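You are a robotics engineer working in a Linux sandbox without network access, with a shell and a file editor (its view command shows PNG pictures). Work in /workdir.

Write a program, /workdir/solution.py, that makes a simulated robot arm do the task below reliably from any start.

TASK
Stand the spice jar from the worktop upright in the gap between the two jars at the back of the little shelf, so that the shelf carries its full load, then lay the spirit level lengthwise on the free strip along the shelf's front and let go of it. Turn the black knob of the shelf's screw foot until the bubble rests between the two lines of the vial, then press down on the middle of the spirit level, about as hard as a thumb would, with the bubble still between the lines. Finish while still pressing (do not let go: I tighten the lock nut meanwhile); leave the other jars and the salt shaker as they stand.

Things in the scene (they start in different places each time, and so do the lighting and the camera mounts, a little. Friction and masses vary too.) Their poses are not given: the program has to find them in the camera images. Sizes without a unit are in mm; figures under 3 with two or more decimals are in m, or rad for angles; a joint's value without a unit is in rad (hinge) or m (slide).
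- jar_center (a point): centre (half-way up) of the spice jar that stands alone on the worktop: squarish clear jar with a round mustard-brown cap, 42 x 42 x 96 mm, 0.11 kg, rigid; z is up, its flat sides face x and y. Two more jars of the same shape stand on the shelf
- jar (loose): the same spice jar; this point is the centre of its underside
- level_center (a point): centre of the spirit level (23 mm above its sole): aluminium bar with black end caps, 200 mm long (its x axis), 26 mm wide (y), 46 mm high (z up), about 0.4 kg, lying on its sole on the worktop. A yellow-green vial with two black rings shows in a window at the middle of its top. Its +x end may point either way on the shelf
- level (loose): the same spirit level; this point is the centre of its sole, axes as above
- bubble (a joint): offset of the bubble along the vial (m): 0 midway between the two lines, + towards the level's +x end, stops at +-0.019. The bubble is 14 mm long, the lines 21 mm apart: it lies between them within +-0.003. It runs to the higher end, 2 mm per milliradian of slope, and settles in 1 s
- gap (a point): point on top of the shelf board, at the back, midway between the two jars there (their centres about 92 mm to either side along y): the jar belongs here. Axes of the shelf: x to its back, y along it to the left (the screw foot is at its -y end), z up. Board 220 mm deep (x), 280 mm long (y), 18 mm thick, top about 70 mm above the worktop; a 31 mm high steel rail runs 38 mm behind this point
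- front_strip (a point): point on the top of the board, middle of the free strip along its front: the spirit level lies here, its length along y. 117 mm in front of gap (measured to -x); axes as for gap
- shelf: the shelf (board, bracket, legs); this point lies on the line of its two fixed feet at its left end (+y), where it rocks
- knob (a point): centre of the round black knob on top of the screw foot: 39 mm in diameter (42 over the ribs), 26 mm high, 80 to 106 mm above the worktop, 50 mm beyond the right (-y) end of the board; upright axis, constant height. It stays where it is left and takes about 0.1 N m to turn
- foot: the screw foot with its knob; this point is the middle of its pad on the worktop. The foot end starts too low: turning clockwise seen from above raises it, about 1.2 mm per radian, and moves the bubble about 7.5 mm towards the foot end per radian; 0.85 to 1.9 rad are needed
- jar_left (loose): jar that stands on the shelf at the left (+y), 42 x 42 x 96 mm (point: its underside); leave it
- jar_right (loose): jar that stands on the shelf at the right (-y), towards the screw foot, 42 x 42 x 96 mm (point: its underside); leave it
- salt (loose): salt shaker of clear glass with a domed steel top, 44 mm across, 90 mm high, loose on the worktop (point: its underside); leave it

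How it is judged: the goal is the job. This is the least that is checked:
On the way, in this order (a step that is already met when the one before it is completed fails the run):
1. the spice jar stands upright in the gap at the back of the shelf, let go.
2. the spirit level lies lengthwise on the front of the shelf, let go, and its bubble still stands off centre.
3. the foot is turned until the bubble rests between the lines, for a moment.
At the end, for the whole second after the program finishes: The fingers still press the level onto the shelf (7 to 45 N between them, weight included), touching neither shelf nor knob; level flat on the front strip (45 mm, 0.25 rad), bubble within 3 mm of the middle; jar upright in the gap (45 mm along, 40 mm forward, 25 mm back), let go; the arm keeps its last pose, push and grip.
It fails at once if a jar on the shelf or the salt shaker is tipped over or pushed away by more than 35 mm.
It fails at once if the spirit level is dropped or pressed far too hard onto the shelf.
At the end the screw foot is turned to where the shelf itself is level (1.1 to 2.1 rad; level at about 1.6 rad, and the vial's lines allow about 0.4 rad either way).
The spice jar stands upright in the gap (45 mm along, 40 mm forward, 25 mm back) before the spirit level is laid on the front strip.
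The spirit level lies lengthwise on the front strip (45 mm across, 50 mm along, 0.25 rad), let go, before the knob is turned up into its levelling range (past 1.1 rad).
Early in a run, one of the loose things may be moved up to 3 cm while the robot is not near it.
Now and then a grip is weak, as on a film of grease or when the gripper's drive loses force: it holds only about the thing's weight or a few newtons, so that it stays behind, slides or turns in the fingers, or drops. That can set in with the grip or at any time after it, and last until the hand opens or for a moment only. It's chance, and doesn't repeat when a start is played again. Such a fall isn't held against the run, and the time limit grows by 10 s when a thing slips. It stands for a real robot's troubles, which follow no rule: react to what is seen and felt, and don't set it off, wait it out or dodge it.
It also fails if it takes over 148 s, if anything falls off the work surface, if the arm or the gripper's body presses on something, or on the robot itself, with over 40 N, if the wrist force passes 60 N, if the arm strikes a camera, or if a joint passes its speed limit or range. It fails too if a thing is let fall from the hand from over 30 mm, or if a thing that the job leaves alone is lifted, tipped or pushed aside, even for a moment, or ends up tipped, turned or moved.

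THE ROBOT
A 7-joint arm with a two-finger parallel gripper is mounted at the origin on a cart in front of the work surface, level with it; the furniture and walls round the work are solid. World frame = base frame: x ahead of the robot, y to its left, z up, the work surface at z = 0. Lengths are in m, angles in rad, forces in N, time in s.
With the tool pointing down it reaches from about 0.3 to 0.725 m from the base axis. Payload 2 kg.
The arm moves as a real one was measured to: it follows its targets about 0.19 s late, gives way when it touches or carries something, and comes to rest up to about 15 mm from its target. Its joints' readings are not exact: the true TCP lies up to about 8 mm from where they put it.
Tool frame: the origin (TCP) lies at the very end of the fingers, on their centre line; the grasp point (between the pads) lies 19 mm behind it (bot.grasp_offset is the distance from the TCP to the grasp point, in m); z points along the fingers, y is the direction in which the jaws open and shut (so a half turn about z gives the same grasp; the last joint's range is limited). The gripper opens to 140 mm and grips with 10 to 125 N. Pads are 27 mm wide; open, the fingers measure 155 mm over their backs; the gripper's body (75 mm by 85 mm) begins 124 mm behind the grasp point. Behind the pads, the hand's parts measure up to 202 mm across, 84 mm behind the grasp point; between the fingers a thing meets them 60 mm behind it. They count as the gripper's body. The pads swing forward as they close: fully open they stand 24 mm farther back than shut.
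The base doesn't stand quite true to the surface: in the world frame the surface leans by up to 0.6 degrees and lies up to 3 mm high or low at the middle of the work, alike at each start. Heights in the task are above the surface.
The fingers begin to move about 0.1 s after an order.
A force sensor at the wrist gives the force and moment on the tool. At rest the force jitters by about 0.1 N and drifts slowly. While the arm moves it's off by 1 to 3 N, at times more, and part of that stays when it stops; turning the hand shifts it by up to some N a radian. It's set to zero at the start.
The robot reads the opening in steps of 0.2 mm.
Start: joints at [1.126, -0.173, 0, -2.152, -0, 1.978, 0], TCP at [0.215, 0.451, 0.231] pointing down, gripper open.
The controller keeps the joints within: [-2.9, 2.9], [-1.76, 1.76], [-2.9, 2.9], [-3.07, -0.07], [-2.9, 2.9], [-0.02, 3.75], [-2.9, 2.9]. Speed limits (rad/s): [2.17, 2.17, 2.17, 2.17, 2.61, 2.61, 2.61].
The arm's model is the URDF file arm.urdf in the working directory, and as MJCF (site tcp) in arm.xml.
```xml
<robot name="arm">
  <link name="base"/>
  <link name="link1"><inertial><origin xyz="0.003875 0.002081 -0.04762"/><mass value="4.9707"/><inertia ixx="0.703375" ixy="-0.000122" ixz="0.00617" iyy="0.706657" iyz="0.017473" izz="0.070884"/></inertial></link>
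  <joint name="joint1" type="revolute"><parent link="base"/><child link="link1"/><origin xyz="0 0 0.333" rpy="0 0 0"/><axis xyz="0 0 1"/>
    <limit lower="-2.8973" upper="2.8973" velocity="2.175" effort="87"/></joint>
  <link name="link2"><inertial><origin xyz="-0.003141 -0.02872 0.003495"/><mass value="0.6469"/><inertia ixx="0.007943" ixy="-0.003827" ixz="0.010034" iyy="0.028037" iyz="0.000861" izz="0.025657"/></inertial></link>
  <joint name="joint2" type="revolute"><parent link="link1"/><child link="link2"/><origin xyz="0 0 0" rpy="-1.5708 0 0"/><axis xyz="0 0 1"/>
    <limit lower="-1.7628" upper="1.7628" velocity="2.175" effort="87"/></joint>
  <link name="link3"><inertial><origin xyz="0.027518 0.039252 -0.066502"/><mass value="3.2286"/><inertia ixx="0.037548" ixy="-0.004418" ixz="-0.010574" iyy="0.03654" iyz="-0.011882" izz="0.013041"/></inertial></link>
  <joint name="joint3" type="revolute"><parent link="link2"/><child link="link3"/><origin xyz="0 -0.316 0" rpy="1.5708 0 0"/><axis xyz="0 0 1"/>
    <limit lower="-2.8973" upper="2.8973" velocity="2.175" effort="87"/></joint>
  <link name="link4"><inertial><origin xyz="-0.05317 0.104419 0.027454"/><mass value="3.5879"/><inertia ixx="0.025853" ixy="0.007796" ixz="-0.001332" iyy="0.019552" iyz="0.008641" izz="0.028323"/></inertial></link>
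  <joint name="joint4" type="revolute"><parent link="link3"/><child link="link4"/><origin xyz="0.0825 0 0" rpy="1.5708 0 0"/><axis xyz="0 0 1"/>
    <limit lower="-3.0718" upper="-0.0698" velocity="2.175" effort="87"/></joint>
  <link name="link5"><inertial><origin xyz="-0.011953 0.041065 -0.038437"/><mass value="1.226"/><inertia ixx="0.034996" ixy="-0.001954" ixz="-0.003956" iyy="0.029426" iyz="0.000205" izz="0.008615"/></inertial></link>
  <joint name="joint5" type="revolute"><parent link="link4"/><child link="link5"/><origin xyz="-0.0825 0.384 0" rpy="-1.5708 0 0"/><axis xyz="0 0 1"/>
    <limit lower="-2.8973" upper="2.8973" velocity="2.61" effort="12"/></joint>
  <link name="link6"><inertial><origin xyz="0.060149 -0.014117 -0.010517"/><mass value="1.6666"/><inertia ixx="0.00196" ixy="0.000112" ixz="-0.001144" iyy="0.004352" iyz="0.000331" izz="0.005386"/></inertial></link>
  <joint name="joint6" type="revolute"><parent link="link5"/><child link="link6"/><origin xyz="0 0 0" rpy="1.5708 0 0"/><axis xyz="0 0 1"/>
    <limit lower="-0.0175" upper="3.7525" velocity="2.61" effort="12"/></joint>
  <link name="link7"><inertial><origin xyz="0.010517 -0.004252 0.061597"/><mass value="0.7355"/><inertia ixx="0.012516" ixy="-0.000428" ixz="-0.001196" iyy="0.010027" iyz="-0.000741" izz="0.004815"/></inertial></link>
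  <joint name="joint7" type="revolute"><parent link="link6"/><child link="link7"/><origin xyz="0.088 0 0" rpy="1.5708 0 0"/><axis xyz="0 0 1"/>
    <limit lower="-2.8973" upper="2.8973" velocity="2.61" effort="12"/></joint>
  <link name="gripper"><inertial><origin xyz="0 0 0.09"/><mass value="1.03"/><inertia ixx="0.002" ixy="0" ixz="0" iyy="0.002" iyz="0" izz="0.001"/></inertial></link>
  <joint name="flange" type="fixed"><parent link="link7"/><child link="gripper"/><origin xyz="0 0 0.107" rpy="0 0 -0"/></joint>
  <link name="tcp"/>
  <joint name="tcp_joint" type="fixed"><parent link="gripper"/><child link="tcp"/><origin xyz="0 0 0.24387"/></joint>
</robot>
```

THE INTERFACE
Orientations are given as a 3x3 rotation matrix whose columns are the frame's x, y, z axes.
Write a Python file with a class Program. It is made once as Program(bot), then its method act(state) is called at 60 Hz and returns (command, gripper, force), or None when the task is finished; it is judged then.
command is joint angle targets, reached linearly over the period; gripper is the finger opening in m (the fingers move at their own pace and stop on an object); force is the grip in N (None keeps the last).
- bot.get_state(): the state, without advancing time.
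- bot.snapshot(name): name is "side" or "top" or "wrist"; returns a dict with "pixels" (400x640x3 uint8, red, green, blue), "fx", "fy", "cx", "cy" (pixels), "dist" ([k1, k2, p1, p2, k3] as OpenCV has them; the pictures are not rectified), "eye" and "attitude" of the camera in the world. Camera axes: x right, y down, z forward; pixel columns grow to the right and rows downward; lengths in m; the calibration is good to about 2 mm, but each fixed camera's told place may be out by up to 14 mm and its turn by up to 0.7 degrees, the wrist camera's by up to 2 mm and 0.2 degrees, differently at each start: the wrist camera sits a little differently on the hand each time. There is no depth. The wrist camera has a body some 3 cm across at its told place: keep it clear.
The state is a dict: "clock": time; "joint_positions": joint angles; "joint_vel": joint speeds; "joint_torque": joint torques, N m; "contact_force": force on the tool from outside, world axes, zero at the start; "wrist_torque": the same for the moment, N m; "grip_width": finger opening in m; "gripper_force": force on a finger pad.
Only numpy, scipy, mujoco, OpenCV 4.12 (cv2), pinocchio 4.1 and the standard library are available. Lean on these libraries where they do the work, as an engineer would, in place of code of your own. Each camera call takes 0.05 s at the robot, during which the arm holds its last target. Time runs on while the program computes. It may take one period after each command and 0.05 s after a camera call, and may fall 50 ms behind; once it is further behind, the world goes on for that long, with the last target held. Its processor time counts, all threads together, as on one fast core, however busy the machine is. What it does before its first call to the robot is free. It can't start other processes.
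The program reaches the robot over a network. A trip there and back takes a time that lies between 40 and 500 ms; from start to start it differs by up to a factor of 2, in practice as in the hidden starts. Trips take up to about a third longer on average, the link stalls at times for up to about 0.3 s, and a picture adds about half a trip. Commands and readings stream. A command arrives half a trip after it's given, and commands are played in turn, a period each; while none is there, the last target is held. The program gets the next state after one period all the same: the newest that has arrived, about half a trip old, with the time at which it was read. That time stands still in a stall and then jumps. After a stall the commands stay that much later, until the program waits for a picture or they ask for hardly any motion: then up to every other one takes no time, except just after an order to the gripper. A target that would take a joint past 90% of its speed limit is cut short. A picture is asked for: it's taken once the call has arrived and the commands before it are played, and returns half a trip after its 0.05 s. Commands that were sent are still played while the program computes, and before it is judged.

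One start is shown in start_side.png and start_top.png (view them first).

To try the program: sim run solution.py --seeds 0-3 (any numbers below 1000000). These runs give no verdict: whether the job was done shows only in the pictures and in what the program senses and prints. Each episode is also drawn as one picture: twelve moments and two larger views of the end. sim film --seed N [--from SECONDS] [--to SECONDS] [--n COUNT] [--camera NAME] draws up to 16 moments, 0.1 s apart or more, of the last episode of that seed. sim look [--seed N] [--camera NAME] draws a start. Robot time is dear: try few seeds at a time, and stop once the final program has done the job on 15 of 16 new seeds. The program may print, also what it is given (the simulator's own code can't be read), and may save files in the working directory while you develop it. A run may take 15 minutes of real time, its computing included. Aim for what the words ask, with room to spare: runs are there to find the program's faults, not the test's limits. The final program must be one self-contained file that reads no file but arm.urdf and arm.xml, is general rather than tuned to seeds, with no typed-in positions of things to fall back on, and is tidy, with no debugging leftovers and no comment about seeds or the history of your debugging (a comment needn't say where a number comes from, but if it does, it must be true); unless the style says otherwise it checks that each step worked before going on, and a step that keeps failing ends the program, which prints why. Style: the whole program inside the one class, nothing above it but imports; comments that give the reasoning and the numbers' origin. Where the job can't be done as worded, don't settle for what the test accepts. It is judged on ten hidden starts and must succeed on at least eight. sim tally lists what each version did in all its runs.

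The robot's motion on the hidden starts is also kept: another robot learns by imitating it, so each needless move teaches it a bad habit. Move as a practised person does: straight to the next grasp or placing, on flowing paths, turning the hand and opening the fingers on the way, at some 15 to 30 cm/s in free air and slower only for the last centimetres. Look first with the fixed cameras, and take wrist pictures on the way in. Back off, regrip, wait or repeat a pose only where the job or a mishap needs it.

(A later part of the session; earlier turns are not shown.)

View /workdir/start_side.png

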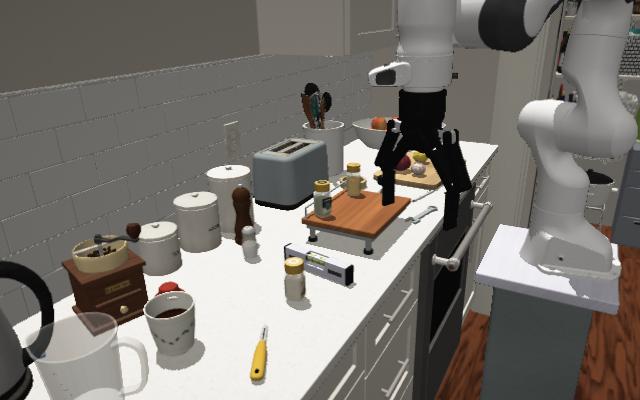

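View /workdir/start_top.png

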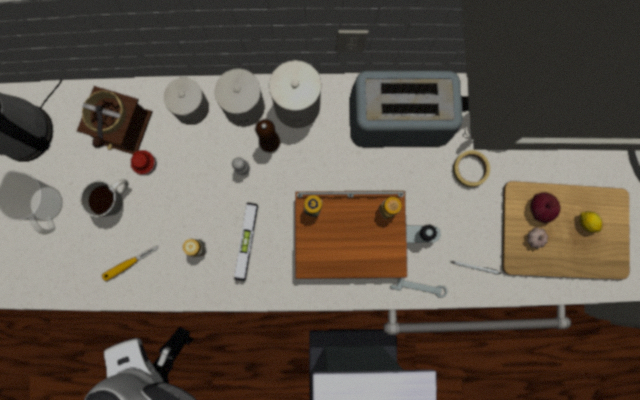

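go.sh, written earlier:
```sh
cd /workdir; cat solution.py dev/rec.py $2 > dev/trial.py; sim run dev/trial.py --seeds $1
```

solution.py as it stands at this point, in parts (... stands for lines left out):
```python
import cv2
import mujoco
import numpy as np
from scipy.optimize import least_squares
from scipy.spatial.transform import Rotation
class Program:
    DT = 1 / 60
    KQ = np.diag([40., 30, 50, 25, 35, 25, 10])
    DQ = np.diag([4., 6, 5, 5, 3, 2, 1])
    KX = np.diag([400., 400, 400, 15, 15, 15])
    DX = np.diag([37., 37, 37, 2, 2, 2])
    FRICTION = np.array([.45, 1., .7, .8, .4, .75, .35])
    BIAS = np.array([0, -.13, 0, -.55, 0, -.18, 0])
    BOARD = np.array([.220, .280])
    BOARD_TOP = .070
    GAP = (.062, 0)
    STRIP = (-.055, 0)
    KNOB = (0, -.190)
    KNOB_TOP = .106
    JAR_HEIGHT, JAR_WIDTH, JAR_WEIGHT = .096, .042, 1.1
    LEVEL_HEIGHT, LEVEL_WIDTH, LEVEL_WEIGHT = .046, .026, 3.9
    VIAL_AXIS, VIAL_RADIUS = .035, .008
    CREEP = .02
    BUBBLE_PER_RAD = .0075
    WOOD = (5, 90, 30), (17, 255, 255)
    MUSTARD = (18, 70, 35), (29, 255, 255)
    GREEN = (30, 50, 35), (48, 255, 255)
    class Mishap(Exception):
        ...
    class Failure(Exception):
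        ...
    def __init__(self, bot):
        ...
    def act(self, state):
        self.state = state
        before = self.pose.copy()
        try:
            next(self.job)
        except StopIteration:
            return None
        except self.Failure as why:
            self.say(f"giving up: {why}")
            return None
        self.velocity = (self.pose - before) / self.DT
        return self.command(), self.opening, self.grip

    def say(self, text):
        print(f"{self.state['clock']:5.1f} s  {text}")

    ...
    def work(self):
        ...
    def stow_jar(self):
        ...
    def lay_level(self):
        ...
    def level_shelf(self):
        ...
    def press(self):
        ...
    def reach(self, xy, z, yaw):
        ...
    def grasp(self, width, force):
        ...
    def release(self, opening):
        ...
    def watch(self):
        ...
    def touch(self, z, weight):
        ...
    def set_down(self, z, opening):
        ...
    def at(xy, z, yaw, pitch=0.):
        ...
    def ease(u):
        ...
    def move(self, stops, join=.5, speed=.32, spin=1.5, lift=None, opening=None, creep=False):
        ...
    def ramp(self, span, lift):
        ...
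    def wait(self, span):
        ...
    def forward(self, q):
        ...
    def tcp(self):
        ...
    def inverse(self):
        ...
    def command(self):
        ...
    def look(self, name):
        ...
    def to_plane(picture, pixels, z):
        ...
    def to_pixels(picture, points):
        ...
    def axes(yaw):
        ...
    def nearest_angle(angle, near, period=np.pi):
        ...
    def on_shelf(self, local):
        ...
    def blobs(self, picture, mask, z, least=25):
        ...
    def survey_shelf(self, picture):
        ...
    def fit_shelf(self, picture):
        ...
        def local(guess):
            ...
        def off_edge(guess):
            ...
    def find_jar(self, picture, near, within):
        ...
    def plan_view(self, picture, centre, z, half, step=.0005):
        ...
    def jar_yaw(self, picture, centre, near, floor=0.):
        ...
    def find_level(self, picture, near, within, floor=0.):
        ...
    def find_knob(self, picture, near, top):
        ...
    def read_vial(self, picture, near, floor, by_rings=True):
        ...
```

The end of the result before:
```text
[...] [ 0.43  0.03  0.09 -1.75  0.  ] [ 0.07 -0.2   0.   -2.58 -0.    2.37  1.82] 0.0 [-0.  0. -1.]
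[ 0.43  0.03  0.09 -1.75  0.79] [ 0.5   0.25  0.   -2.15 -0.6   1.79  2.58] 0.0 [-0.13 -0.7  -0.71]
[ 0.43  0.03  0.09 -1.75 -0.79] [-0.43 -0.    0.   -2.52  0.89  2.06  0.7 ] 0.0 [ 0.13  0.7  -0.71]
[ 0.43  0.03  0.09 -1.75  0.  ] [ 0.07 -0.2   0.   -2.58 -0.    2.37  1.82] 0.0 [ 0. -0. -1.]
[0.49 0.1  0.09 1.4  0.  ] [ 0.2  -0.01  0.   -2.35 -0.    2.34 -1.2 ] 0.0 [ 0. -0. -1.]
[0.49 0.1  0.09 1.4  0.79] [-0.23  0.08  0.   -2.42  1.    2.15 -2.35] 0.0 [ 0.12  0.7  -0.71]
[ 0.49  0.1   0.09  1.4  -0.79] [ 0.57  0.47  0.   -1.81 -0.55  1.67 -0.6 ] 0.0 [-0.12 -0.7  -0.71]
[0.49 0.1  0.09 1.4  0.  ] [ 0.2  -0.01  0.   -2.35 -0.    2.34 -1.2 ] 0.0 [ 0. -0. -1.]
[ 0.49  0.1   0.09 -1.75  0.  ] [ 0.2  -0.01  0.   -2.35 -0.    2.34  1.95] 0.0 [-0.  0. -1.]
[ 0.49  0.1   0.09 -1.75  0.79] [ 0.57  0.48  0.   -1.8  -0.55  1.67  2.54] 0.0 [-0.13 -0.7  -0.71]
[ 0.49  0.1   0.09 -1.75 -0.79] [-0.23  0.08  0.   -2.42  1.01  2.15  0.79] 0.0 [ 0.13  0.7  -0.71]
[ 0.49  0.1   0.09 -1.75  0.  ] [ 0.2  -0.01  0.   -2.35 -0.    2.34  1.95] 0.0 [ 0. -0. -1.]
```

```bash
cd /workdir; cat > solution.py <<'E'
import cv2
import mujoco
import numpy as np
from scipy.optimize import least_squares
from scipy.spatial.transform import Rotation


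class Program:
    """Load the little shelf, level it with its screw foot, and press on the spirit level.

    The job is one generator that yields once per control period. It moves `pose`, the wanted
    [x, y, z, yaw, pitch] of the TCP (pitch is about the jaws' axis; 0 points straight down), and
    `command` turns that into joint targets. The top camera gives the layout to within some 3 cm;
    every grasp and placing is then aimed from a wrist picture, which shares the error of the
    joints' readings with the fingers and so cancels it. Units are m, rad, N and s.
    """

    DT = 1 / 60

    # The arm acts as joint springs plus a Cartesian spring at the flange. These are round values
    # near a least-squares fit of its logged joint torques in free air.
    JOINT_SPRING = np.diag([40., 30, 50, 25, 35, 25, 10])
    JOINT_DAMPER = np.diag([4., 6, 5, 5, 3, 2, 1])
    FLANGE_SPRING = np.diag([400., 400, 400, 15, 15, 15])
    FLANGE_DAMPER = np.diag([37., 37, 37, 2, 2, 2])
    # Torque to keep a joint sliding: a little under the logged values, so that it never runs ahead.
    # Joints 3 and 5 hardly move with the tool upright; theirs are estimates.
    FRICTION = np.array([.45, 1., .7, .8, .4, .75, .35])
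    BIAS = np.array([0, -.13, 0, -.55, 0, -.18, 0])

    # Sizes from the task. Places on the shelf are (x, y) from the board's centre; the gap's x was
    # measured in top pictures, and the strip lies the task's 117 mm in front of it.
    BOARD, BOARD_TOP = np.array([.220, .280]), .070
    GAP, STRIP, KNOB = (.062, 0), (-.055, 0), (0, -.190)
    NEIGHBOUR_Y = .092
    KNOB_WIDTH, KNOB_ABOVE_BOARD = .039, .036
    JAR_HEIGHT, JAR_WIDTH, JAR_WEIGHT = .096, .042, 1.1
    LEVEL_HEIGHT, LEVEL_WIDTH, LEVEL_WEIGHT = .046, .026, 3.9
    BUBBLE_PER_RAD = .0075
    # Estimated from pictures.
    CAP_RADIUS, CAP_HEIGHT = .020, .017
    VIAL_AXIS, VIAL_RADIUS = .035, .008

    # Fingertips above a thing's underside: deep enough for a long slide before it is lost, yet the
    # palm (79 mm behind the tips) clears the jar and the tips clear the worktop despite an 11 mm error.
    JAR_HOLD, LEVEL_HOLD = .045, .015
    CLEARANCE = .03   # of a carried thing over the board: low, so that a fall is short
    CREEP = .02       # a touch is felt some 0.5 s late: 1 cm more, or 6 N on this soft arm
    PRESS = 12.       # a firm thumb; with the level's weight well inside the 7 to 45 N

    # HSV ranges after balancing the worktop to grey. Hue and saturation hold in the arm's shadow.
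    WOOD = (5, 90, 30), (17, 255, 255)
    MUSTARD = (18, 70, 35), (29, 255, 255)
    GREEN = (30, 50, 35), (48, 255, 255)

    class Mishap(Exception):
        """A step went wrong; it may be tried again."""

    class Failure(Exception):
        """The job can't be finished."""

    def __init__(self, bot):
        self.bot = bot
        self.model = mujoco.MjModel.from_xml_path("arm.xml")
        self.data = mujoco.MjData(self.model)
        self.state = bot.get_state()
        self.q = self.state["joint_positions"].copy()
        self.joint_speed, self.joint_accel, self.sliding = np.zeros((3, 7))
        position, attitude = self.forward(self.q)
        self.pose = np.r_[position, np.arctan2(attitude[1, 0], attitude[0, 0]), 0]
        self.velocity = np.zeros(5)
        self.lift = 0.              # upward force the hand is to exert
        self.tare = np.zeros(3)     # wrist force at rest with an empty hand
        self.opening, self.grip = .14, 40.
        self.held = None            # finger opening on the thing held
        self.taken_from = None      # pose at which it was gripped
        self.board = self.BOARD_TOP
        self.job = self.work()

    def act(self, state):
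        self.state = state
        before = self.pose.copy()
        try:
            next(self.job)
        except StopIteration:
            return None
        except (self.Failure, self.Mishap) as why:
            self.say(f"giving up: {why}")
            return None
        self.velocity = (self.pose - before) / self.DT
        return self.command(), self.opening, self.grip

    def say(self, text):
        print(f"{self.state['clock']:5.1f} s  {text}")

    # ------------------------------------------------------------------ the job

    def work(self):
        top = self.look("top")
        # The shelf as the top camera has it is kept for judging that camera's later pictures.
        self.shelf = self.top_shelf = self.survey_shelf(top)
        self.neighbours = self.find_neighbours(top)
        self.jar = self.find_lone_jar(top)
        self.level = self.find_level(top, self.shelf[:2], .6, 0)
        for step in (self.stow_jar, self.lay_level, self.level_and_press):
            yield from self.persist(step)

    def persist(self, step, tries=5):
        for attempt in range(tries):
            try:
                if attempt:
                    yield from self.free_hand()
                yield from step(attempt > 0)
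                return
            except self.Mishap as what:
                self.say(f"{step.__name__}: {what}")
        yield from self.brake()
        raise self.Failure(f"{step.__name__} failed {tries} times")

    def stow_jar(self, again):
        floor, yaw = 0., self.shelf[2]
        if again:
            floor = yield from self.recover_jar()
            yaw = self.nearest_angle(self.shelf[2], np.clip(self.pose[3], -.7, .7), np.pi / 2)
        # Look from just over the cap: the jar may have been moved while the hand was farther off.
        self.opening = .095
        yield from self.move([self.at(self.jar, floor + .15, yaw), self.at(self.jar, floor + .112, yaw)], join=.6)
        picture = self.look("wrist")
        self.jar = self.find_cap(picture, self.jar, .08, floor)
        yaw = self.jar_yaw(picture, floor, yaw)
        self.opening = .07 if floor else .08
        yield from self.reach(self.jar, floor + self.JAR_HOLD, yaw)
        if not floor:
            # While the fingers close there is time to see whether a jar on the shelf was moved.
            self.opening = 0.
            yield
            self.neighbours = self.find_neighbours(self.look("top"))
        yield from self.grasp(self.JAR_WIDTH, 40)

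        # Go round in front of the left jar, not over it, and fix the board's pose from there.
        z = self.tcp()[2] - floor + self.board
        high = z + self.CLEARANCE
        stops = [self.at(self.jar, high, yaw), self.at(self.on_shelf((-.05, 0)), high, self.shelf[2])]
        if not floor:
            stops.insert(1, self.at(self.on_shelf((-.055, .17)), high, self.shelf[2]))
        yield from self.move(stops, lift=self.JAR_WEIGHT)
        self.fit_shelf(self.look("wrist"))
        gap = self.on_shelf((self.GAP[0], np.clip(self.neighbours[:, 1].mean(), -.02, .02)))
        yaw = self.shelf[2]
        yield from self.move([self.at(gap, high, yaw), self.at(gap, z + .01, yaw)], join=.6, speed=.25, creep=True)
        yield from self.set_down(z, .06)
        self.jar = gap

        # Out of the gap forwards and on to the level; with the arm there the top camera sees the gap.
        centre, level_yaw = self.level
        yield from self.move([self.at(self.on_shelf((.01, 0)), self.board + .12, yaw), self.at(centre, .17, level_yaw),
                              self.at(centre, .075, level_yaw)], join=.55, opening=(.4, .08))
        self.find_cap(self.look("top"), self.on_shelf(self.GAP, self.top_shelf), .028, self.BOARD_TOP)
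        self.say("the jar stands in the gap")

    def lay_level(self, again):
        floor = 0.
        if again:
            floor = yield from self.recover_level()
        centre, yaw = self.level = self.find_level(self.look("wrist"), self.level[0], .08, floor)
        yaw = self.nearest_angle(yaw, self.pose[3])
        self.opening = .085 if again and not floor else .064
        yield from self.reach(centre, floor + self.LEVEL_HOLD, yaw)
        yield from self.grasp(self.LEVEL_WIDTH, 60)

        # Turning anticlockwise swings the far end away from the jars.
        z = self.tcp()[2] - floor + self.board
        high = z + self.CLEARANCE
        strip, lengthwise = self.on_shelf(self.STRIP), self.shelf[2] + np.pi / 2
        yield from self.move([self.at(centre, high, yaw), self.at(strip, high, lengthwise),
                              self.at(strip, z + .01, lengthwise)], join=(.6, .75), lift=self.LEVEL_WEIGHT, creep=True)
        self.grip = 20.   # light enough for the level to turn flat if one end lands first
        yield from self.set_down(z, .062)
        self.level = strip, lengthwise
        # The bubble needs 1 s after the fingers let go, so rise slowly to read it.
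        yield from self.move([self.at(strip, self.board + .072, lengthwise)], speed=.1)
        self.read_vial(self.look("wrist"))
        across, along = self.in_shelf(self.level[0]) - self.STRIP
        if abs(across) > .025 or abs(along) > .03 or abs(self.level[1] - lengthwise) > .15:
            raise self.Mishap("the level is not on the front strip")
        self.say(f"the level lies on the strip, bubble {1000 * self.bubble:+.1f} mm")

    def level_and_press(self, again):
        if again:
            yield from self.inspect_vial()
        # The lines allow 3 mm. Aim inside half of that, and leave a margin for the reading.
        if not again or abs(self.bubble) > .002:
            yield from self.turn_knob(.0015)
            yield from self.inspect_vial()
            if abs(self.bubble) > .002:
                raise self.Mishap(f"the bubble is still {1000 * self.bubble:+.1f} mm off")
        yield from self.press()

    def turn_knob(self, tolerance):
        top = self.board + self.KNOB_ABOVE_BOARD
        knob = self.on_shelf(self.KNOB)
        # Between these yaws the jaws never point at the right jar, which stands taller than the knob.
        low, high = self.shelf[2] - .3, self.shelf[2] + 1.9
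        for _ in range(4):
            # Clockwise (falling yaw) raises the foot and sends the bubble towards it.
            turn = np.clip(self.bubble / self.BUBBLE_PER_RAD, low - high, high - low)
            yaw = (low + high + turn) / 2
            self.opening = .068
            yield from self.move([self.at(self.pose[:2], top + .03, self.pose[3]), self.at(knob, top + .025, yaw)])
            knob = self.find_knob(self.look("wrist"), knob, top)
            yield from self.reach(knob, top - .02, yaw)
            yield from self.grasp(self.KNOB_WIDTH, 30, carried=False)
            yield from self.move([self.at(knob, top - .02, yaw - turn)], spin=1.3)
            # The vial is out of the wrist camera's view, but the top camera sees it past the arm.
            yield from self.wait(.8)
            seen = self.glimpse_bubble(self.look("top"))
            yield from self.release(.062)
            if seen is None:
                return
            self.bubble = seen
            self.say(f"turned {turn:.2f} rad, bubble {1000 * seen:+.1f} mm")
            if abs(seen) < tolerance:
                return
        raise self.Mishap("the knob does not bring the bubble to the middle")

    def inspect_vial(self):
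        """Bring the fingertips over the level's middle, one to each side of the lines, and read the vial."""
        top = self.board + self.LEVEL_HEIGHT
        yield from self.move([self.at(self.pose[:2], top + .026, self.pose[3]),
                              self.at(self.level[0], top + .022, self.shelf[2])], join=.6, opening=(.5, .036))
        self.read_vial(self.look("wrist"))

    def press(self):
        # The two tips straddle the lines: their push acts at the middle and the bubble stays in view.
        top = self.board + self.LEVEL_HEIGHT
        yield from self.move([self.at(self.level[0], top + .008, self.shelf[2])], creep=True)
        yield from self.touch(top)
        if abs(self.pose[2] - top) > .015:
            raise self.Mishap("the fingers missed the top of the level")
        lift = -self.PRESS
        for _ in range(3):
            yield from self.ramp(.5, lift)
            yield from self.wait(.5)
            picture = self.look("wrist")
            force = self.state["contact_force"][2] - self.tare[2]
            if abs(force - self.PRESS) < 5:
                break
            lift = np.clip(lift + force - self.PRESS, -2 * self.PRESS, 0)
        else:
            raise self.Mishap(f"the push is {force:.0f} N")
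        self.read_vial(picture)
        if abs(self.bubble) > .0025:
            raise self.Mishap(f"under the push the bubble is {1000 * self.bubble:+.1f} mm off")
        self.say(f"done: pressing with {force:.0f} N, bubble {1000 * self.bubble:+.1f} mm")

    # ------------------------------------------------------------------ after a mishap

    def free_hand(self):
        """Stop; put a thing that is still in the fingers back where it came from; open the hand."""
        yield from self.brake()
        if self.held:
            yield from self.wait(.6)   # the readings must catch up before the next decision
            if self.state["grip_width"] > self.held - .008:
                home, self.taken_from = self.taken_from, None
                if home is not None and np.linalg.norm(home - self.pose) > .01:
                    above = home + [0, 0, max(self.pose[2] - home[2], .012), 0, 0]
                    yield from self.move([above, home + [0, 0, .01, 0, 0]], join=.8, speed=.2, creep=True)
                    yield from self.touch(home[2])
        yield from self.ramp(.2, 0)
        yield from self.release(.064)

    def look_down_on(self, xy):
        """A wrist picture from above the jars' tops, with the fingers wide apart and out of the way."""
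        z = self.board + .135
        self.pose[3] = self.pose[3]
        yield from self.move([self.at(self.pose[:2], z, self.pose[3]), self.at(xy, z, self.pose[3])],
                             join=.7, opening=(.7, .14))
        yield from self.wait(.3)
        return self.look("wrist")

    def recover_jar(self):
        """Find the jar, stand it up if it lies, and return the height of what it stands on."""
        for _ in range(3):
            picture = yield from self.look_down_on(self.jar)
            self.jar, floor, heading = self.find_fallen_jar(picture)
            if heading is None:
                return floor
            self.say("the jar lies on its side")
            yield from self.stand_up_jar(floor, heading)
        raise self.Mishap("the jar won't stand")

    def stand_up_jar(self, floor, heading):
        """Lay the jar along the empty strip, take it from 45 degrees over its cap, and swing to the other 45."""
        yaw = self.nearest_angle(heading, self.shelf[2] + .3)
        cap_side = np.sign(np.cos(heading - yaw))   # +1: the cap points along the tool's x
        self.opening = .075
        yield from self.move([self.at(self.jar, self.pose[2], yaw), self.at(self.jar, floor + .06, yaw)], join=.8)
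        yield from self.reach(self.jar, floor + .017, yaw)
        yield from self.grasp(self.JAR_WIDTH, 40)
        z = self.tcp()[2] - floor + self.board
        spot, along = self.on_shelf((-.06, 0)), self.shelf[2] + np.pi / 2
        stops = [self.at(self.jar, z + self.CLEARANCE, yaw), self.at(spot, z + self.CLEARANCE, along)]
        if not floor:
            stops.insert(1, self.at(self.on_shelf((-.06, .17)), z + self.CLEARANCE, along))
        yield from self.move(stops + [self.at(spot, z + .01, along)], join=.65, lift=self.JAR_WEIGHT, creep=True)
        yield from self.set_down(z, .062)
        self.jar, z, lean = spot, self.pose[2] + .003, cap_side * np.pi / 4
        yield from self.move([self.at(spot, z, along, -lean)], spin=.9)
        yield from self.grasp(self.JAR_WIDTH, 40)
        z += (self.JAR_HEIGHT - self.JAR_WIDTH) / 2
        yield from self.move([self.at(spot, z + .025, along, -lean), self.at(spot, z + .025, along, lean),
                              self.at(spot, z + .01, along, lean)], join=(.7, .9), spin=.9, lift=self.JAR_WEIGHT, creep=True)
        yield from self.set_down(z, .066)
        yield from self.move([self.at(spot, self.pose[2], along)], spin=.9)

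    def recover_level(self):
        """Find the level, go over it, and return the height of what it lies on."""
        picture = yield from self.look_down_on(self.level[0])
        floor = self.board
        centre, yaw = self.find_level(picture, self.level[0], .25, floor)
        if not self.over_board(centre):
            floor = 0.
            centre, yaw = self.find_level(picture, self.level[0], .3, floor)
        yaw = self.nearest_angle(yaw, self.shelf[2] + np.pi / 3)
        self.level, self.opening = (centre, yaw), .064 if floor else .09
        yield from self.move([self.at(centre, self.pose[2], yaw), self.at(centre, floor + .08, yaw)], join=.7)
        return floor

    # ------------------------------------------------------------------ handling

    def reach(self, xy, z, yaw):
        yield from self.move([self.at(xy, self.pose[2], yaw), self.at(xy, z, yaw)], join=.4, speed=.16)

    def grasp(self, width, force, carried=True):
        self.opening, self.grip = 0., force
        for _ in range(90):
            yield
            if self.state["gripper_force"] > .8 * force or self.state["grip_width"] < .005:
                break
        found = self.state["grip_width"]
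        # The pads give about 2 mm; the jar's diagonal is the widest a good grip can be.
        if not -.007 < found - width < .012:
            raise self.Mishap(f"the fingers closed to {1000 * found:.0f} mm, not {1000 * width:.0f}")
        if self.state["gripper_force"] < .5 * force:
            raise self.Mishap("the grip is weak")
        self.held, self.taken_from = found, self.pose.copy() if carried else None

    def release(self, opening):
        # Orders are played in turn, so no reading is needed: 0.1 s to start, 0.15 s for up to 4 cm.
        self.opening, self.held = opening, None
        yield from self.wait(.25)

    def watch(self):
        """Raise a Mishap when the readings show a lost thing, a failing grip or a knock."""
        state = self.state
        if self.held and state["grip_width"] < self.held - .008:
            # It fell about where the hand was when this reading was taken.
            if self.held > (self.JAR_WIDTH + self.LEVEL_WIDTH) / 2:
                self.jar = self.tcp()[:2]
            else:
                self.level = self.tcp()[:2], self.level[1]
            self.held = None
            raise self.Mishap("it slipped out of the fingers")
        # Only worth going back for near the start; later the goal is the nearer place to put it down.
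        if (self.held and self.taken_from is not None and state["gripper_force"] < .4 * self.grip
                and np.linalg.norm(self.pose[:2] - self.taken_from[:2]) < .04):
            raise self.Mishap("the grip went weak")
        # Speeding up the hand and its load alone shows as up to about 4 and 9 N.
        if np.linalg.norm(state["contact_force"] - self.tare) > (20 if self.held else 12) and self.guarded:
            raise self.Mishap("the hand ran into something")

    def touch(self, z):
        """Creep down until the hand pushes on something that is expected at TCP height z, then rest there."""
        felt = 0
        while felt < 3:
            if self.pose[2] < z - .045:
                raise self.Mishap("nothing to rest on")
            self.pose[2] -= self.CREEP * self.DT
            self.lift *= .96
            yield
            self.watch()
            # Higher up, the late readings still show the hand's inertia: only a hard push counts there.
            push = self.state["contact_force"][2] - self.tare[2]
            felt = felt + 1 if push > (1.5 if self.tcp()[2] < z + .008 else 7) else 0
        # Take up the target's lead without treating that as a motion to be fed forward.
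        self.pose[2] = self.tcp()[2]
        self.q, self.joint_speed, self.lift = self.inverse(), np.zeros(7), -2.

    def set_down(self, z, opening):
        yield from self.touch(z)
        yield from self.ramp(.1, 0)
        yield from self.release(opening)

    # ------------------------------------------------------------------ motion

    @staticmethod
    def at(xy, z, yaw, pitch=0.):
        return np.r_[xy, z, yaw, pitch]

    @staticmethod
    def ease(u):
        """Minimum-jerk step: peak speed 1.875 and peak acceleration 5.77 in its own units."""
        u = np.clip(u, 0, 1)
        return u ** 3 * (10 - 15 * u + 6 * u * u)

    def move(self, stops, join=.5, speed=.3, spin=1.5, lift=None, opening=None, creep=False):
        """Flow through the stops: each leg starts when the one before has used `join` of its time.

        lift: the load to take up at the start. opening: (share of the way, width) for the fingers.
        creep: end moving down at CREEP, ready for `touch`.
        """
        origin, lift_before = self.pose.copy(), self.lift
        legs = np.diff([origin, *stops], axis=0)
        length = np.linalg.norm(legs[:, :3], axis=1)
        angle = np.linalg.norm(legs[:, 3:], axis=1)
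        spans = self.DT + np.max([1.875 * length / speed, np.sqrt(5.77 * length / .9),
                                  1.875 * angle / spin, np.sqrt(5.77 * angle / 5)], axis=0)
        starts = np.r_[0, np.cumsum(spans[:-1] * join)]
        total = (starts + spans).max()
        self.guarded = False
        for t in np.arange(self.DT, total + self.DT, self.DT):
            self.pose = origin + self.ease((t - starts) / spans) @ legs
            if creep:
                self.pose[2] -= self.CREEP * max(0, t - total + .25) ** 2 / .5
            if lift is not None:
                self.lift = lift_before + (lift - lift_before) * self.ease(t / .25)
            if opening and t > opening[0] * total:
                self.opening = opening[1]
            yield
            # A push left over from before this move shows in the readings for one more round trip.
            self.guarded |= np.linalg.norm(self.state["contact_force"] - self.tare) < 8
            self.watch()

    def brake(self):
        velocity = np.clip(self.velocity, -1.5, 1.5)
        for share in np.linspace(1, 0, 15):
            self.pose = self.pose + share * velocity * self.DT
            yield

    def ramp(self, span, lift):
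        before = self.lift
        for t in np.arange(self.DT, span + self.DT, self.DT):
            self.lift = before + (lift - before) * self.ease(t / span)
            yield

    def wait(self, span):
        for _ in range(round(span / self.DT)):
            yield

    def forward(self, q):
        self.data.qpos[:] = q
        mujoco.mj_kinematics(self.model, self.data)
        return self.data.site_xpos[0].copy(), self.data.site_xmat[0].reshape(3, 3).copy()

    def tcp(self):
        return self.forward(self.state["joint_positions"])[0]

    def inverse(self):
        """Joint angles for `pose`. Joint 3 stays put, so the elbow stays up and clear of the top camera's view."""
        attitude = Rotation.from_euler("ZXY", [self.pose[3], np.pi, self.pose[4]]).as_matrix()
        q, jac = self.q.copy(), np.zeros((6, 7))
        for _ in range(3):
            position, now = self.forward(q)
            mujoco.mj_comPos(self.model, self.data)
            mujoco.mj_jacSite(self.model, self.data, jac[:3], jac[3:], 0)
            jac[:, 2] = 0
            error = np.r_[self.pose[:3] - position, Rotation.from_matrix(attitude @ now.T).as_rotvec()]
            q += jac.T @ np.linalg.solve(jac @ jac.T + 1e-4 * np.eye(6), error)
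        return q

    def command(self):
        """Lead the target by as much as the arm's springs must stretch for the motion, friction and load.

        That brings the hand to within about 3 mm of `pose`, with no feedback over the slow link.
        """
        model, data = self.model, self.data
        q = self.inverse()
        speed, self.q = (q - self.q) / self.DT, q
        self.joint_accel += .5 * (np.clip((speed - self.joint_speed) / self.DT, -6, 6) - self.joint_accel)
        self.joint_speed = speed
        # Friction keeps its sign at rest and changes over during 4 mrad of travel the other way.
        self.sliding = np.clip(self.sliding + speed * self.DT / .002, -1, 1)
        data.qpos[:] = q
        mujoco.mj_forward(model, data)
        tip, flange, inertial = np.zeros((3, 7)), np.zeros((6, 7)), np.zeros(7)
        mujoco.mj_jacSite(model, data, tip, None, 0)
        mujoco.mj_jacBody(model, data, flange[:3], flange[3:], model.body("gripper").id)
        mujoco.mj_mulM(model, data, inertial, self.joint_accel)
        torque = (inertial + (self.JOINT_DAMPER + flange.T @ self.FLANGE_DAMPER @ flange) @ speed
                  + self.FRICTION * self.sliding + self.BIAS + tip[2] * self.lift)
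        target = q + np.linalg.solve(self.JOINT_SPRING + flange.T @ self.FLANGE_SPRING @ flange, torque)
        return np.clip(target, model.jnt_range[:, 0] + .05, model.jnt_range[:, 1] - .05)

    # ------------------------------------------------------------------ geometry

    @staticmethod
    def axes(yaw):
        return np.array([[np.cos(yaw), np.sin(yaw)], [-np.sin(yaw), np.cos(yaw)]])

    @staticmethod
    def nearest_angle(angle, near, period=np.pi):
        return near + (angle - near + period / 2) % period - period / 2

    def on_shelf(self, local, shelf=None):
        shelf = self.shelf if shelf is None else shelf
        return shelf[:2] + np.asarray(local) @ self.axes(shelf[2])

    def in_shelf(self, xy, shelf=None):
        shelf = self.shelf if shelf is None else shelf
        return (xy - shelf[:2]) @ self.axes(shelf[2]).T

    def over_board(self, xy):
        return bool(np.all(np.abs(self.in_shelf(xy)) < self.BOARD / 2))

    @staticmethod
    def to_plane(picture, pixels, z):
        """(x, y) at which the pixels' rays meet the height z."""
        flat = cv2.undistortPoints(np.asarray(pixels, float).reshape(-1, 1, 2), picture["K"], picture["dist"])[:, 0]
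        rays = np.c_[flat, np.ones(len(flat))] @ picture["attitude"].T
        return picture["eye"][:2] + rays[:, :2] * (z - picture["eye"][2]) / rays[:, 2:]

    @staticmethod
    def to_pixels(picture, points):
        local = (np.reshape(points, (-1, 3)) - picture["eye"]) @ picture["attitude"]
        pixels = cv2.projectPoints(local, np.zeros(3), np.zeros(3), picture["K"], picture["dist"])[0]
        return pixels[:, 0].astype(np.float32)

    @staticmethod
    def plan_view(picture, centre, z, half, step=.0005):
        """The picture laid on a level square at height z, with each sample's x and y from the centre."""
        count = 2 * round(half / step) + 1
        to_ray = np.array([[step, 0, centre[0] - half], [0, step, centre[1] - half], [0, 0, z]])
        to_ray[:, 2] -= picture["eye"]
        maps = cv2.initUndistortRectifyMap(picture["K"], picture["dist"], np.linalg.inv(picture["attitude"].T @ to_ray),
                                           np.eye(3), (count, count), cv2.CV_32FC1)
        x, y = np.meshgrid(*[np.linspace(-half, half, count)] * 2)
        return cv2.remap(picture["rgb"], *maps, cv2.INTER_LINEAR).astype(np.float32), x, y

    # ------------------------------------------------------------------ seeing

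    def look(self, name):
        picture = dict(self.bot.snapshot(name))
        self.state = self.bot.get_state()
        # A picture waits for all commands to be played, so this reading is of an arm at rest.
        if name == "wrist" and not self.held and self.lift == 0:
            self.tare = self.state["contact_force"].copy()
        picture["K"] = np.array([[picture["fx"], 0, picture["cx"]], [0, picture["fy"], picture["cy"]], [0, 0, 1]])
        pixels = cv2.GaussianBlur(picture["pixels"], (3, 3), 0)
        # The brighter of the greyish pixels are the white worktop: they give the light's tint and strength.
        some = pixels[::6, ::6].reshape(-1, 3).astype(float)
        grey = some[np.ptp(some, axis=1) < .3 * some.max(axis=1)]
        white = np.median(grey[grey.sum(axis=1) >= np.percentile(grey.sum(axis=1), 60)], axis=0)
        picture["rgb"] = cv2.transform(pixels, np.diag(190 / white))
        picture["hsv"] = cv2.cvtColor(picture["rgb"], cv2.COLOR_RGB2HSV)
        return picture

    def blobs(self, picture, mask, z, least=25):
        """Each patch of the mask as the smallest rectangle round it, supposing it lies at height z."""
        found = []
        for outline in cv2.findContours(mask, cv2.RETR_EXTERNAL, cv2.CHAIN_APPROX_NONE)[0]:
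            if cv2.contourArea(outline) >= least:
                centre, size, angle = cv2.minAreaRect((1000 * self.to_plane(picture, outline, z)).astype(np.float32))
                found.append({"outline": outline, "centre": np.array(centre) / 1000, "length": max(size) / 1000,
                              "width": min(size) / 1000, "angle": np.radians(angle + 90 * (size[0] < size[1]))})
        return found

    def survey_shelf(self, picture):
        """[x, y, yaw] of the board: the wood-coloured patch of its size, the jars on it included."""
        def misfit(blob):
            return abs(blob["width"] - self.BOARD[0]) + abs(blob["length"] - self.BOARD[1])

        mask = cv2.inRange(picture["hsv"], self.WOOD[0], self.MUSTARD[1])
        board = min(self.blobs(picture, mask, self.BOARD_TOP, 1000), key=misfit, default=None)
        if board is None or misfit(board) > .05:
            raise self.Failure("the shelf is not to be seen")
        return np.r_[board["centre"], self.nearest_angle(board["angle"] + np.pi / 2, 0)]

    def fit_shelf(self, picture):
        """Fit the board's pose and height to its front and end edges, where wood meets worktop."""
        hsv = picture["hsv"]
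        wood = cv2.morphologyEx(cv2.inRange(hsv, *self.WOOD), cv2.MORPH_OPEN, np.ones((3, 3)))
        beside_worktop = cv2.dilate(cv2.inRange(hsv, (0, 0, 45), (180, 50, 255)), np.ones((5, 5)))
        rows, columns = np.nonzero((wood - cv2.erode(wood, np.ones((3, 3)))) & beside_worktop)
        if len(rows) < 200:
            raise self.Mishap("the board's edges are not to be seen")
        eye = picture["eye"]
        slopes = (self.to_plane(picture, np.c_[columns, rows][::2], 0) - eye[:2]) / eye[2]

        def local(guess):
            return self.in_shelf(eye[:2] + slopes * (eye[2] - guess[3]), guess)

        def off_edge(guess):
            return (np.abs(local(guess)) - self.BOARD / 2).max(axis=1)

        guess = np.r_[self.shelf, self.BOARD_TOP]
        slopes = slopes[(np.abs(off_edge(guess)) < .045) & (local(guess)[:, 0] < .07)]   # the rail hides the back
        for scale in (.01, .001):
            guess = least_squares(off_edge, guess, loss="cauchy", f_scale=scale, max_nfev=15).x
        # The outline is that of the rounded edge: the fit came out 8 mm under the height found by touch.
        board = guess[3] + .008
        if np.sum(np.abs(off_edge(guess)) < .002) < 120 or abs(board - self.BOARD_TOP) > .018:
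            raise self.Mishap("the board's edges don't fit")
        self.shelf, self.board = guess[:3], board

    def cap_mask(self, picture):
        return cv2.morphologyEx(cv2.inRange(picture["hsv"], *self.MUSTARD), cv2.MORPH_OPEN, np.ones((2, 2)))

    def caps(self, picture, floor):
        """Centres of the caps of jars standing on `floor`: round, 40 mm, a little longer when seen aslant."""
        blobs = self.blobs(picture, self.cap_mask(picture), floor + self.JAR_HEIGHT - self.CAP_HEIGHT / 2)
        return [blob["centre"] for blob in blobs if .032 < blob["width"] < .05 and blob["length"] < .062]

    def find_cap(self, picture, near, within, floor):
        caps = [cap for cap in self.caps(picture, floor) if np.linalg.norm(cap - near) < within]
        if not caps:
            raise self.Mishap("no upright jar where it should be")
        return min(caps, key=lambda cap: np.linalg.norm(cap - near))

    def find_lone_jar(self, picture):
        """The cap nearest the shelf that is off the board and in reach (0.725 plus the camera's error)."""
        caps = [cap for cap in self.caps(picture, 0) if not self.over_board(cap) and np.linalg.norm(cap) < .76]
        if not caps:
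            raise self.Failure("the spice jar is not to be seen")
        return min(caps, key=lambda cap: np.linalg.norm(cap - self.shelf[:2]))

    def find_neighbours(self, picture):
        """The left and right jars in the shelf's frame, from the top camera; as the task has them if unseen."""
        places = np.array([[self.GAP[0], self.NEIGHBOUR_Y], [self.GAP[0], -self.NEIGHBOUR_Y]])
        seen = [self.in_shelf(cap, self.top_shelf) for cap in self.caps(picture, self.BOARD_TOP)]
        return np.array([next((cap for cap in seen if np.linalg.norm(cap - place) < .045), place) for place in places])

    def jar_yaw(self, picture, floor, near):
        """The two green lines on the cap's label run along a flat side; take their main gradient direction."""
        view, x, y = self.plan_view(picture, self.jar, floor + self.JAR_HEIGHT, .02)
        green = cv2.GaussianBlur((view[..., 1] - view[..., 0]) / (view[..., 1] + view[..., 0] + 1), (0, 0), 1)
        label = np.hypot(x, y) < .015
        green = np.maximum(green, np.percentile(green[label], 88))
        slope = (cv2.Sobel(green, -1, 1, 0) + 1j * cv2.Sobel(green, -1, 0, 1))[label]
        mean = (slope ** 2).sum() / ((abs(slope) ** 2).sum() + 1e-9)
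        # With no clear direction, grip as the hand is: the pads hold the jar across its corners too.
        return self.nearest_angle(np.angle(mean) / 2, near, np.pi / 2) if abs(mean) > .3 else near

    def cylinder_outline(self, picture, centre, axis, length, radius):
        """Convex outline in the picture of an upright or a level cylinder."""
        side = np.cross(axis, [0, 0, 1]) if axis[2] == 0 else np.array([1., 0, 0])
        angles = np.linspace(0, 2 * np.pi, 16, endpoint=False)[:, None]
        rim = centre + radius * (np.cos(angles) * side + np.sin(angles) * np.cross(axis, side))
        return cv2.convexHull(self.to_pixels(picture, [rim + axis * length / 2, rim - axis * length / 2]))

    def find_fallen_jar(self, picture):
        """Centre, floor and heading of the cap (None if upright): the pose whose cap best matches a mustard patch."""
        up = np.array([0, 0, 1.])
        mask = self.cap_mask(picture)
        for xy in self.on_shelf(self.neighbours):
            centre = np.r_[xy, self.board + self.JAR_HEIGHT / 2]
            cv2.fillConvexPoly(mask, self.cylinder_outline(picture, centre, up, self.JAR_HEIGHT, .029).astype(np.int32), 0)
        poses = []
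        for blob in self.blobs(picture, mask, self.BOARD_TOP, 250):
            if blob["length"] > .07 or np.linalg.norm(blob["centre"] - self.jar) > .25:
                continue
            hull = cv2.convexHull(blob["outline"]).astype(np.float32)
            moments = cv2.moments(hull)
            middle = np.array([moments["m10"], moments["m01"]]) / moments["m00"]
            for floor in (0., self.board):
                for heading in (None, *np.arange(0, np.pi, .07)):
                    axis = up if heading is None else np.r_[self.axes(heading)[0], 0]
                    z = floor + (self.JAR_HEIGHT - self.CAP_HEIGHT / 2 if heading is None else self.JAR_WIDTH / 2)
                    cap = self.to_plane(picture, middle, z)[0]
                    model = self.cylinder_outline(picture, np.r_[cap, z], axis, self.CAP_HEIGHT, self.CAP_RADIUS)
                    shared = cv2.intersectConvexConvex(hull, model)[0]
                    overlap = shared / (moments["m00"] + cv2.contourArea(model) - shared)
                    poses.append((overlap - .1 * (self.over_board(cap) != (floor > 0)), cap, floor, heading))
        overlap, cap, floor, heading = max(poses, key=lambda pose: pose[0], default=(0, None, 0, None))
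        self.say(f"fallen jar {overlap:.2f} {cap} {floor} {heading}")
        if overlap < .6:
            raise self.Mishap("the jar is not to be seen")
        if heading is None:
            return cap, floor, None
        return self.jar_body(picture, cap, floor, heading)

    def jar_body(self, picture, cap, floor, heading):
        """The body lies to the side of the cap where the picture is busy with label and spice."""
        view, x, y = self.plan_view(picture, cap, floor + .03, .09, .001)
        shade = np.log(view + 20)
        busy = np.linalg.norm(np.hypot(cv2.Sobel(shade, -1, 1, 0), cv2.Sobel(shade, -1, 0, 1)), axis=2)
        along, across = np.moveaxis(np.dstack([x, y]) @ self.axes(heading).T, 2, 0)
        behind, ahead = (np.median(busy[(abs(along - side * .05) < .028) & (abs(across) < .016)]) for side in (-1, 1))
        self.say(f"busy {behind:.2f} {ahead:.2f}")
        heading += np.pi * (ahead > behind)
        return cap - self.axes(heading)[0] * (self.JAR_HEIGHT - self.CAP_HEIGHT) / 2, floor, heading

    def find_level(self, picture, near, within, floor):
        """Centre and yaw of the vial, 55 by 16 mm; the bar itself can vanish against the white worktop."""
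        mask = cv2.morphologyEx(cv2.inRange(picture["hsv"], *self.GREEN), cv2.MORPH_CLOSE, np.ones((7, 7)))
        vials = [blob for blob in self.blobs(picture, mask, floor + self.VIAL_AXIS)
                 if .03 < blob["length"] < .07 and blob["width"] < .024 and np.linalg.norm(blob["centre"] - near) < within]
        if not vials:
            raise self.Mishap("the level's vial is not to be seen")
        vial = max(vials, key=lambda blob: blob["length"])
        return vial["centre"], self.nearest_angle(vial["angle"], 0)

    def find_knob(self, picture, near, top):
        """Match the knob's top, a 16 mm steel disc in a black ring, within 22 mm of where it should be."""
        view, x, y = self.plan_view(picture, near, top, .04)
        radius = np.hypot(x, y)[44:-44, 44:-44]
        match = cv2.matchTemplate(np.log(view.mean(axis=2) + 20), (radius < .008).astype(np.float32),
                                  cv2.TM_CCOEFF_NORMED, mask=(radius < .018).astype(np.float32))
        _, best, _, (column, row) = cv2.minMaxLoc(np.nan_to_num(match, posinf=0))
        if best < .5:
            raise self.Mishap("the knob is not to be seen")
        return near + [x[0, column + len(radius) // 2], y[row + len(radius) // 2, 0]]

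    def measure_vial(self, picture, by_rings):
        """The vial's middle, its yaw, and the bubble's offset towards the shelf's +y."""
        centre, yaw = self.find_level(picture, self.level[0], .06, self.board)
        yaw = self.nearest_angle(yaw, self.shelf[2] + np.pi / 2)
        # Sample on the vial's curved top, 4 times per mm along it, so that a slanting view adds no parallax.
        along, across = np.arange(-160, 161) * .00025, np.arange(-6, 7) * .001
        grid = np.dstack(np.meshgrid(along, across))
        height = self.board + self.VIAL_AXIS + np.sqrt(self.VIAL_RADIUS ** 2 - grid[..., 1] ** 2)
        pixels = self.to_pixels(picture, np.dstack([centre + grid @ self.axes(yaw), height]))
        strip = cv2.remap(picture["rgb"], pixels.reshape(grid.shape), None, cv2.INTER_LINEAR).astype(np.float32)
        green = np.clip((strip[..., 1] - strip[..., 2]) / (strip[..., 1] + 20), 0, 1)
        if by_rings:   # two thin dark dips, 10.5 mm to either side; a shadow's edge is a step, not a dip
            dips = cv2.morphologyEx(np.log(strip[..., 1] + 10), cv2.MORPH_BLACKHAT, np.ones((1, 15)))
            dips = cv2.GaussianBlur(dips.mean(axis=0)[None], (0, 0), 2)[0]
            marks = np.sqrt(np.roll(dips, 42) * np.roll(dips, -42))
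        else:          # the two ends of the green, 27.5 mm to either side
            edge = np.gradient(cv2.GaussianBlur(green[2:-2].mean(axis=0)[None], (0, 0), 6)[0])
            marks = np.roll(edge, 110) - np.roll(edge, -110)
        middle = np.argmax(np.where(abs(along) < .008, marks, -1))
        # The bubble is a 14 mm stretch that is less green than what lies just beyond its two ends.
        inside, flank = cv2.blur(green, (49, 3)), cv2.blur(green, (9, 3))
        spot = ((np.roll(flank, 33, axis=1) + np.roll(flank, -33, axis=1)) / 2 - inside)[2:-2].max(axis=0)
        bubble = np.argmax(np.where(abs(along - along[middle]) < .02, spot, -1))
        self.quality = marks[middle], spot[bubble]
        if marks[middle] < .02 or spot[bubble] < .06:
            raise self.Mishap("the vial can't be read")
        return centre + along[middle] * self.axes(yaw)[0], yaw, along[bubble] - along[middle]

    def read_vial(self, picture):
        *self.level, self.bubble = self.measure_vial(picture, by_rings=True)

    def glimpse_bubble(self, picture):
        """The bubble from the top camera, whose 2.4 mm pixels blur the rings; None if the arm hides it."""
        try:
            return self.measure_vial(picture, by_rings=False)[2]
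        except self.Mishap:
            return None
E
sed -i '/self.pose\[3\] = self.pose\[3\]/d' solution.py
sed -i 's/^        self.board = self.BOARD_TOP$/        self.guarded = False        # whether a push on the hand counts as a knock\n&/' solution.py
cat >> dev/rec.py <<'E'
    def touch(s,z):
        yield from super().touch(z)
        s.say(f"   contact {1000*(s.pose[2]-z):.1f}")
    def measure_vial(s,p,by_rings):
        try: r=super().measure_vial(p,by_rings)
        finally: s.say(f"   q {np.array(getattr(s,'quality',0))}")
        return r
E
sh dev/go.sh 5-10
```

```text
seed 5: ran (37.27 s)
  peaks (forces smoothed over 0.04 s; joint_speed as a share of its limit): {'wrist_N': 8.79, 'joint_speed': 0.76}
  printed:
      8.7 s     contact -2.7
     11.8 s  the jar stands in the gap
     16.6 s     contact -2.5
     18.6 s     q [0.1493 0.248 ]
     18.6 s  the level lies on the strip, bubble +13.5 mm
     25.4 s     q [0.0343 0.1513]
     25.7 s  turned 1.80 rad, bubble -0.2 mm
     27.7 s     q [0.2008 0.242 ]
     28.7 s  level_and_press: the hand ran into something
     29.7 s  level_and_press: the hand ran into something
     31.1 s     q [0.1664 0.2429]
     32.1 s  level_and_press: the hand ran into something
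     33.0 s  level_and_press: the hand ran into something
     34.4 s     q [0.1815 0.2399]
     35.4 s  level_and_press: the hand ran into something
     35.7 s  giving up: level_and_press failed 5 times
    saved 5
seed 6: ran (41.43 s)
  peaks (forces smoothed over 0.04 s; joint_speed as a share of its limit): {'wrist_N': 15.77, 'joint_speed': 0.78}
  printed:
      9.5 s     contact 4.0
     12.8 s  the jar stands in the gap
     18.3 s     contact -4.8
     18.9 s  lay_level: the hand ran into something
     26.1 s     contact 0.1
     28.2 s     q [0.1629 0.2671]
     28.2 s  the level lies on the strip, bubble +6.5 mm
     34.3 s     q [0.0335 0.1532]
     34.6 s  turned 0.87 rad, bubble +0.2 mm
     36.9 s     q [0.1756 0.2829]
     38.2 s     contact -3.8
     39.9 s     q [0.1955 0.3067]
     39.9 s  done: pressing with 16 N, bubble +0.5 mm
    saved 8
seed 7: ran (41.14 s, 0.05 s of it while the program computed)
  peaks (forces smoothed over 0.04 s; joint_speed as a share of its limit): {'wrist_N': 15.72, 'joint_speed': 0.72}
  printed:
      9.1 s     contact -2.6
     12.5 s  the jar stands in the gap
     18.0 s     contact -3.6
     20.1 s     q [0.177  0.2572]
     20.1 s  the level lies on the strip, bubble +11.8 mm
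     27.0 s     q [0.0398 0.1874]
     27.2 s  turned 1.57 rad, bubble +0.2 mm
     29.3 s     q [0.1976 0.2473]
     30.5 s  level_and_press: the hand ran into something
     31.5 s  level_and_press: the hand ran into something
     33.1 s     q [0.1806 0.2493]
     34.2 s  level_and_press: the hand ran into something
     35.3 s  level_and_press: the hand ran into something
     36.8 s     q [0.1783 0.2464]
     38.0 s     contact -2.1
     39.6 s     q [0.2273 0.259 ]
     39.6 s  done: pressing with 15 N, bubble +0.5 mm
    saved 7
seed 8: ran (35.33 s, 0.05 s of it while the program computed)
  peaks (forces smoothed over 0.04 s; joint_speed as a share of its limit): {'wrist_N': 15.27, 'joint_speed': 0.71}
  printed:
      8.8 s     contact -2.0
     11.8 s  the jar stands in the gap
     17.3 s     contact -3.3
     19.3 s     q [0.1252 0.2665]
     19.3 s  the level lies on the strip, bubble +7.5 mm
     25.2 s     q [0.0424 0.1946]
     25.4 s  turned 1.00 rad, bubble +0.2 mm
     27.5 s     q [0.2148 0.2554]
     28.6 s  level_and_press: the hand ran into something
     29.6 s  level_and_press: the hand ran into something
     31.1 s     q [0.1799 0.2391]
     32.3 s     contact -2.6
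     33.8 s     q [0.2318 0.2533]
     33.8 s  done: pressing with 15 N, bubble +0.0 mm
    saved 6
seed 9: ran (45.54 s, 0.06 s of it while the program computed)
  peaks (forces smoothed over 0.04 s; joint_speed as a share of its limit): {'wrist_N': 14.83, 'joint_speed': 0.75}
  printed:
      9.7 s     contact -2.3
     13.1 s  the jar stands in the gap
     16.1 s  lay_level: the grip went weak
     26.0 s     contact -3.5
     28.2 s     q [0.1361 0.2239]
     28.2 s  the level lies on the strip, bubble +8.5 mm
     34.6 s     q [0.0365 0.1903]
     34.9 s  turned 1.13 rad, bubble +1.0 mm
     37.1 s     q [0.1704 0.2657]
     38.4 s  level_and_press: the hand ran into something
     39.4 s  level_and_press: the hand ran into something
     41.1 s     q [0.1556 0.2659]
     42.3 s     contact -2.1
     44.0 s     q [0.1811 0.2667]
     44.0 s  done: pressing with 15 N, bubble +0.2 mm
    saved 10
seed 10: ran (45.96 s, 0.06 s of it while the program computed)
  peaks (forces smoothed over 0.04 s; joint_speed as a share of its limit): {'wrist_N': 15.21, 'joint_speed': 0.76}
  printed:
      9.2 s     contact -2.3
     12.6 s  the jar stands in the gap
     17.8 s     contact -2.8
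     19.9 s     q [0.1357 0.2671]
     19.9 s  the level lies on the strip, bubble +10.0 mm
     26.4 s     q [0.0313 0.1149]
     26.7 s  turned 1.33 rad, bubble +1.5 mm
     31.7 s     q [0.0309 0.1192]
     31.9 s  turned 0.20 rad, bubble -0.8 mm
     34.2 s     q [0.21   0.2779]
     35.3 s  level_and_press: the hand ran into something
     36.4 s  level_and_press: the hand ran into something
     38.0 s     q [0.196  0.2764]
     39.1 s  level_and_press: the hand ran into something
     40.1 s  level_and_press: the hand ran into something
     41.7 s     q [0.1975 0.2824]
     42.8 s     contact -1.0
     44.4 s     q [0.2283 0.2681]
     44.4 s  done: pressing with 15 N, bubble -1.2 mm
    saved 9
seed 5 drawn, picture: /workdir/pics/film_25_5.png
seed 6 drawn, picture: /workdir/pics/film_25_6.png
seed 7 drawn, picture: /workdir/pics/film_25_7.png
seed 8 drawn, picture: /workdir/pics/film_25_8.png
seed 9 drawn, picture: /workdir/pics/film_25_9.png
seed 10 drawn, picture: /workdir/pics/film_25_10.png
6 run
```

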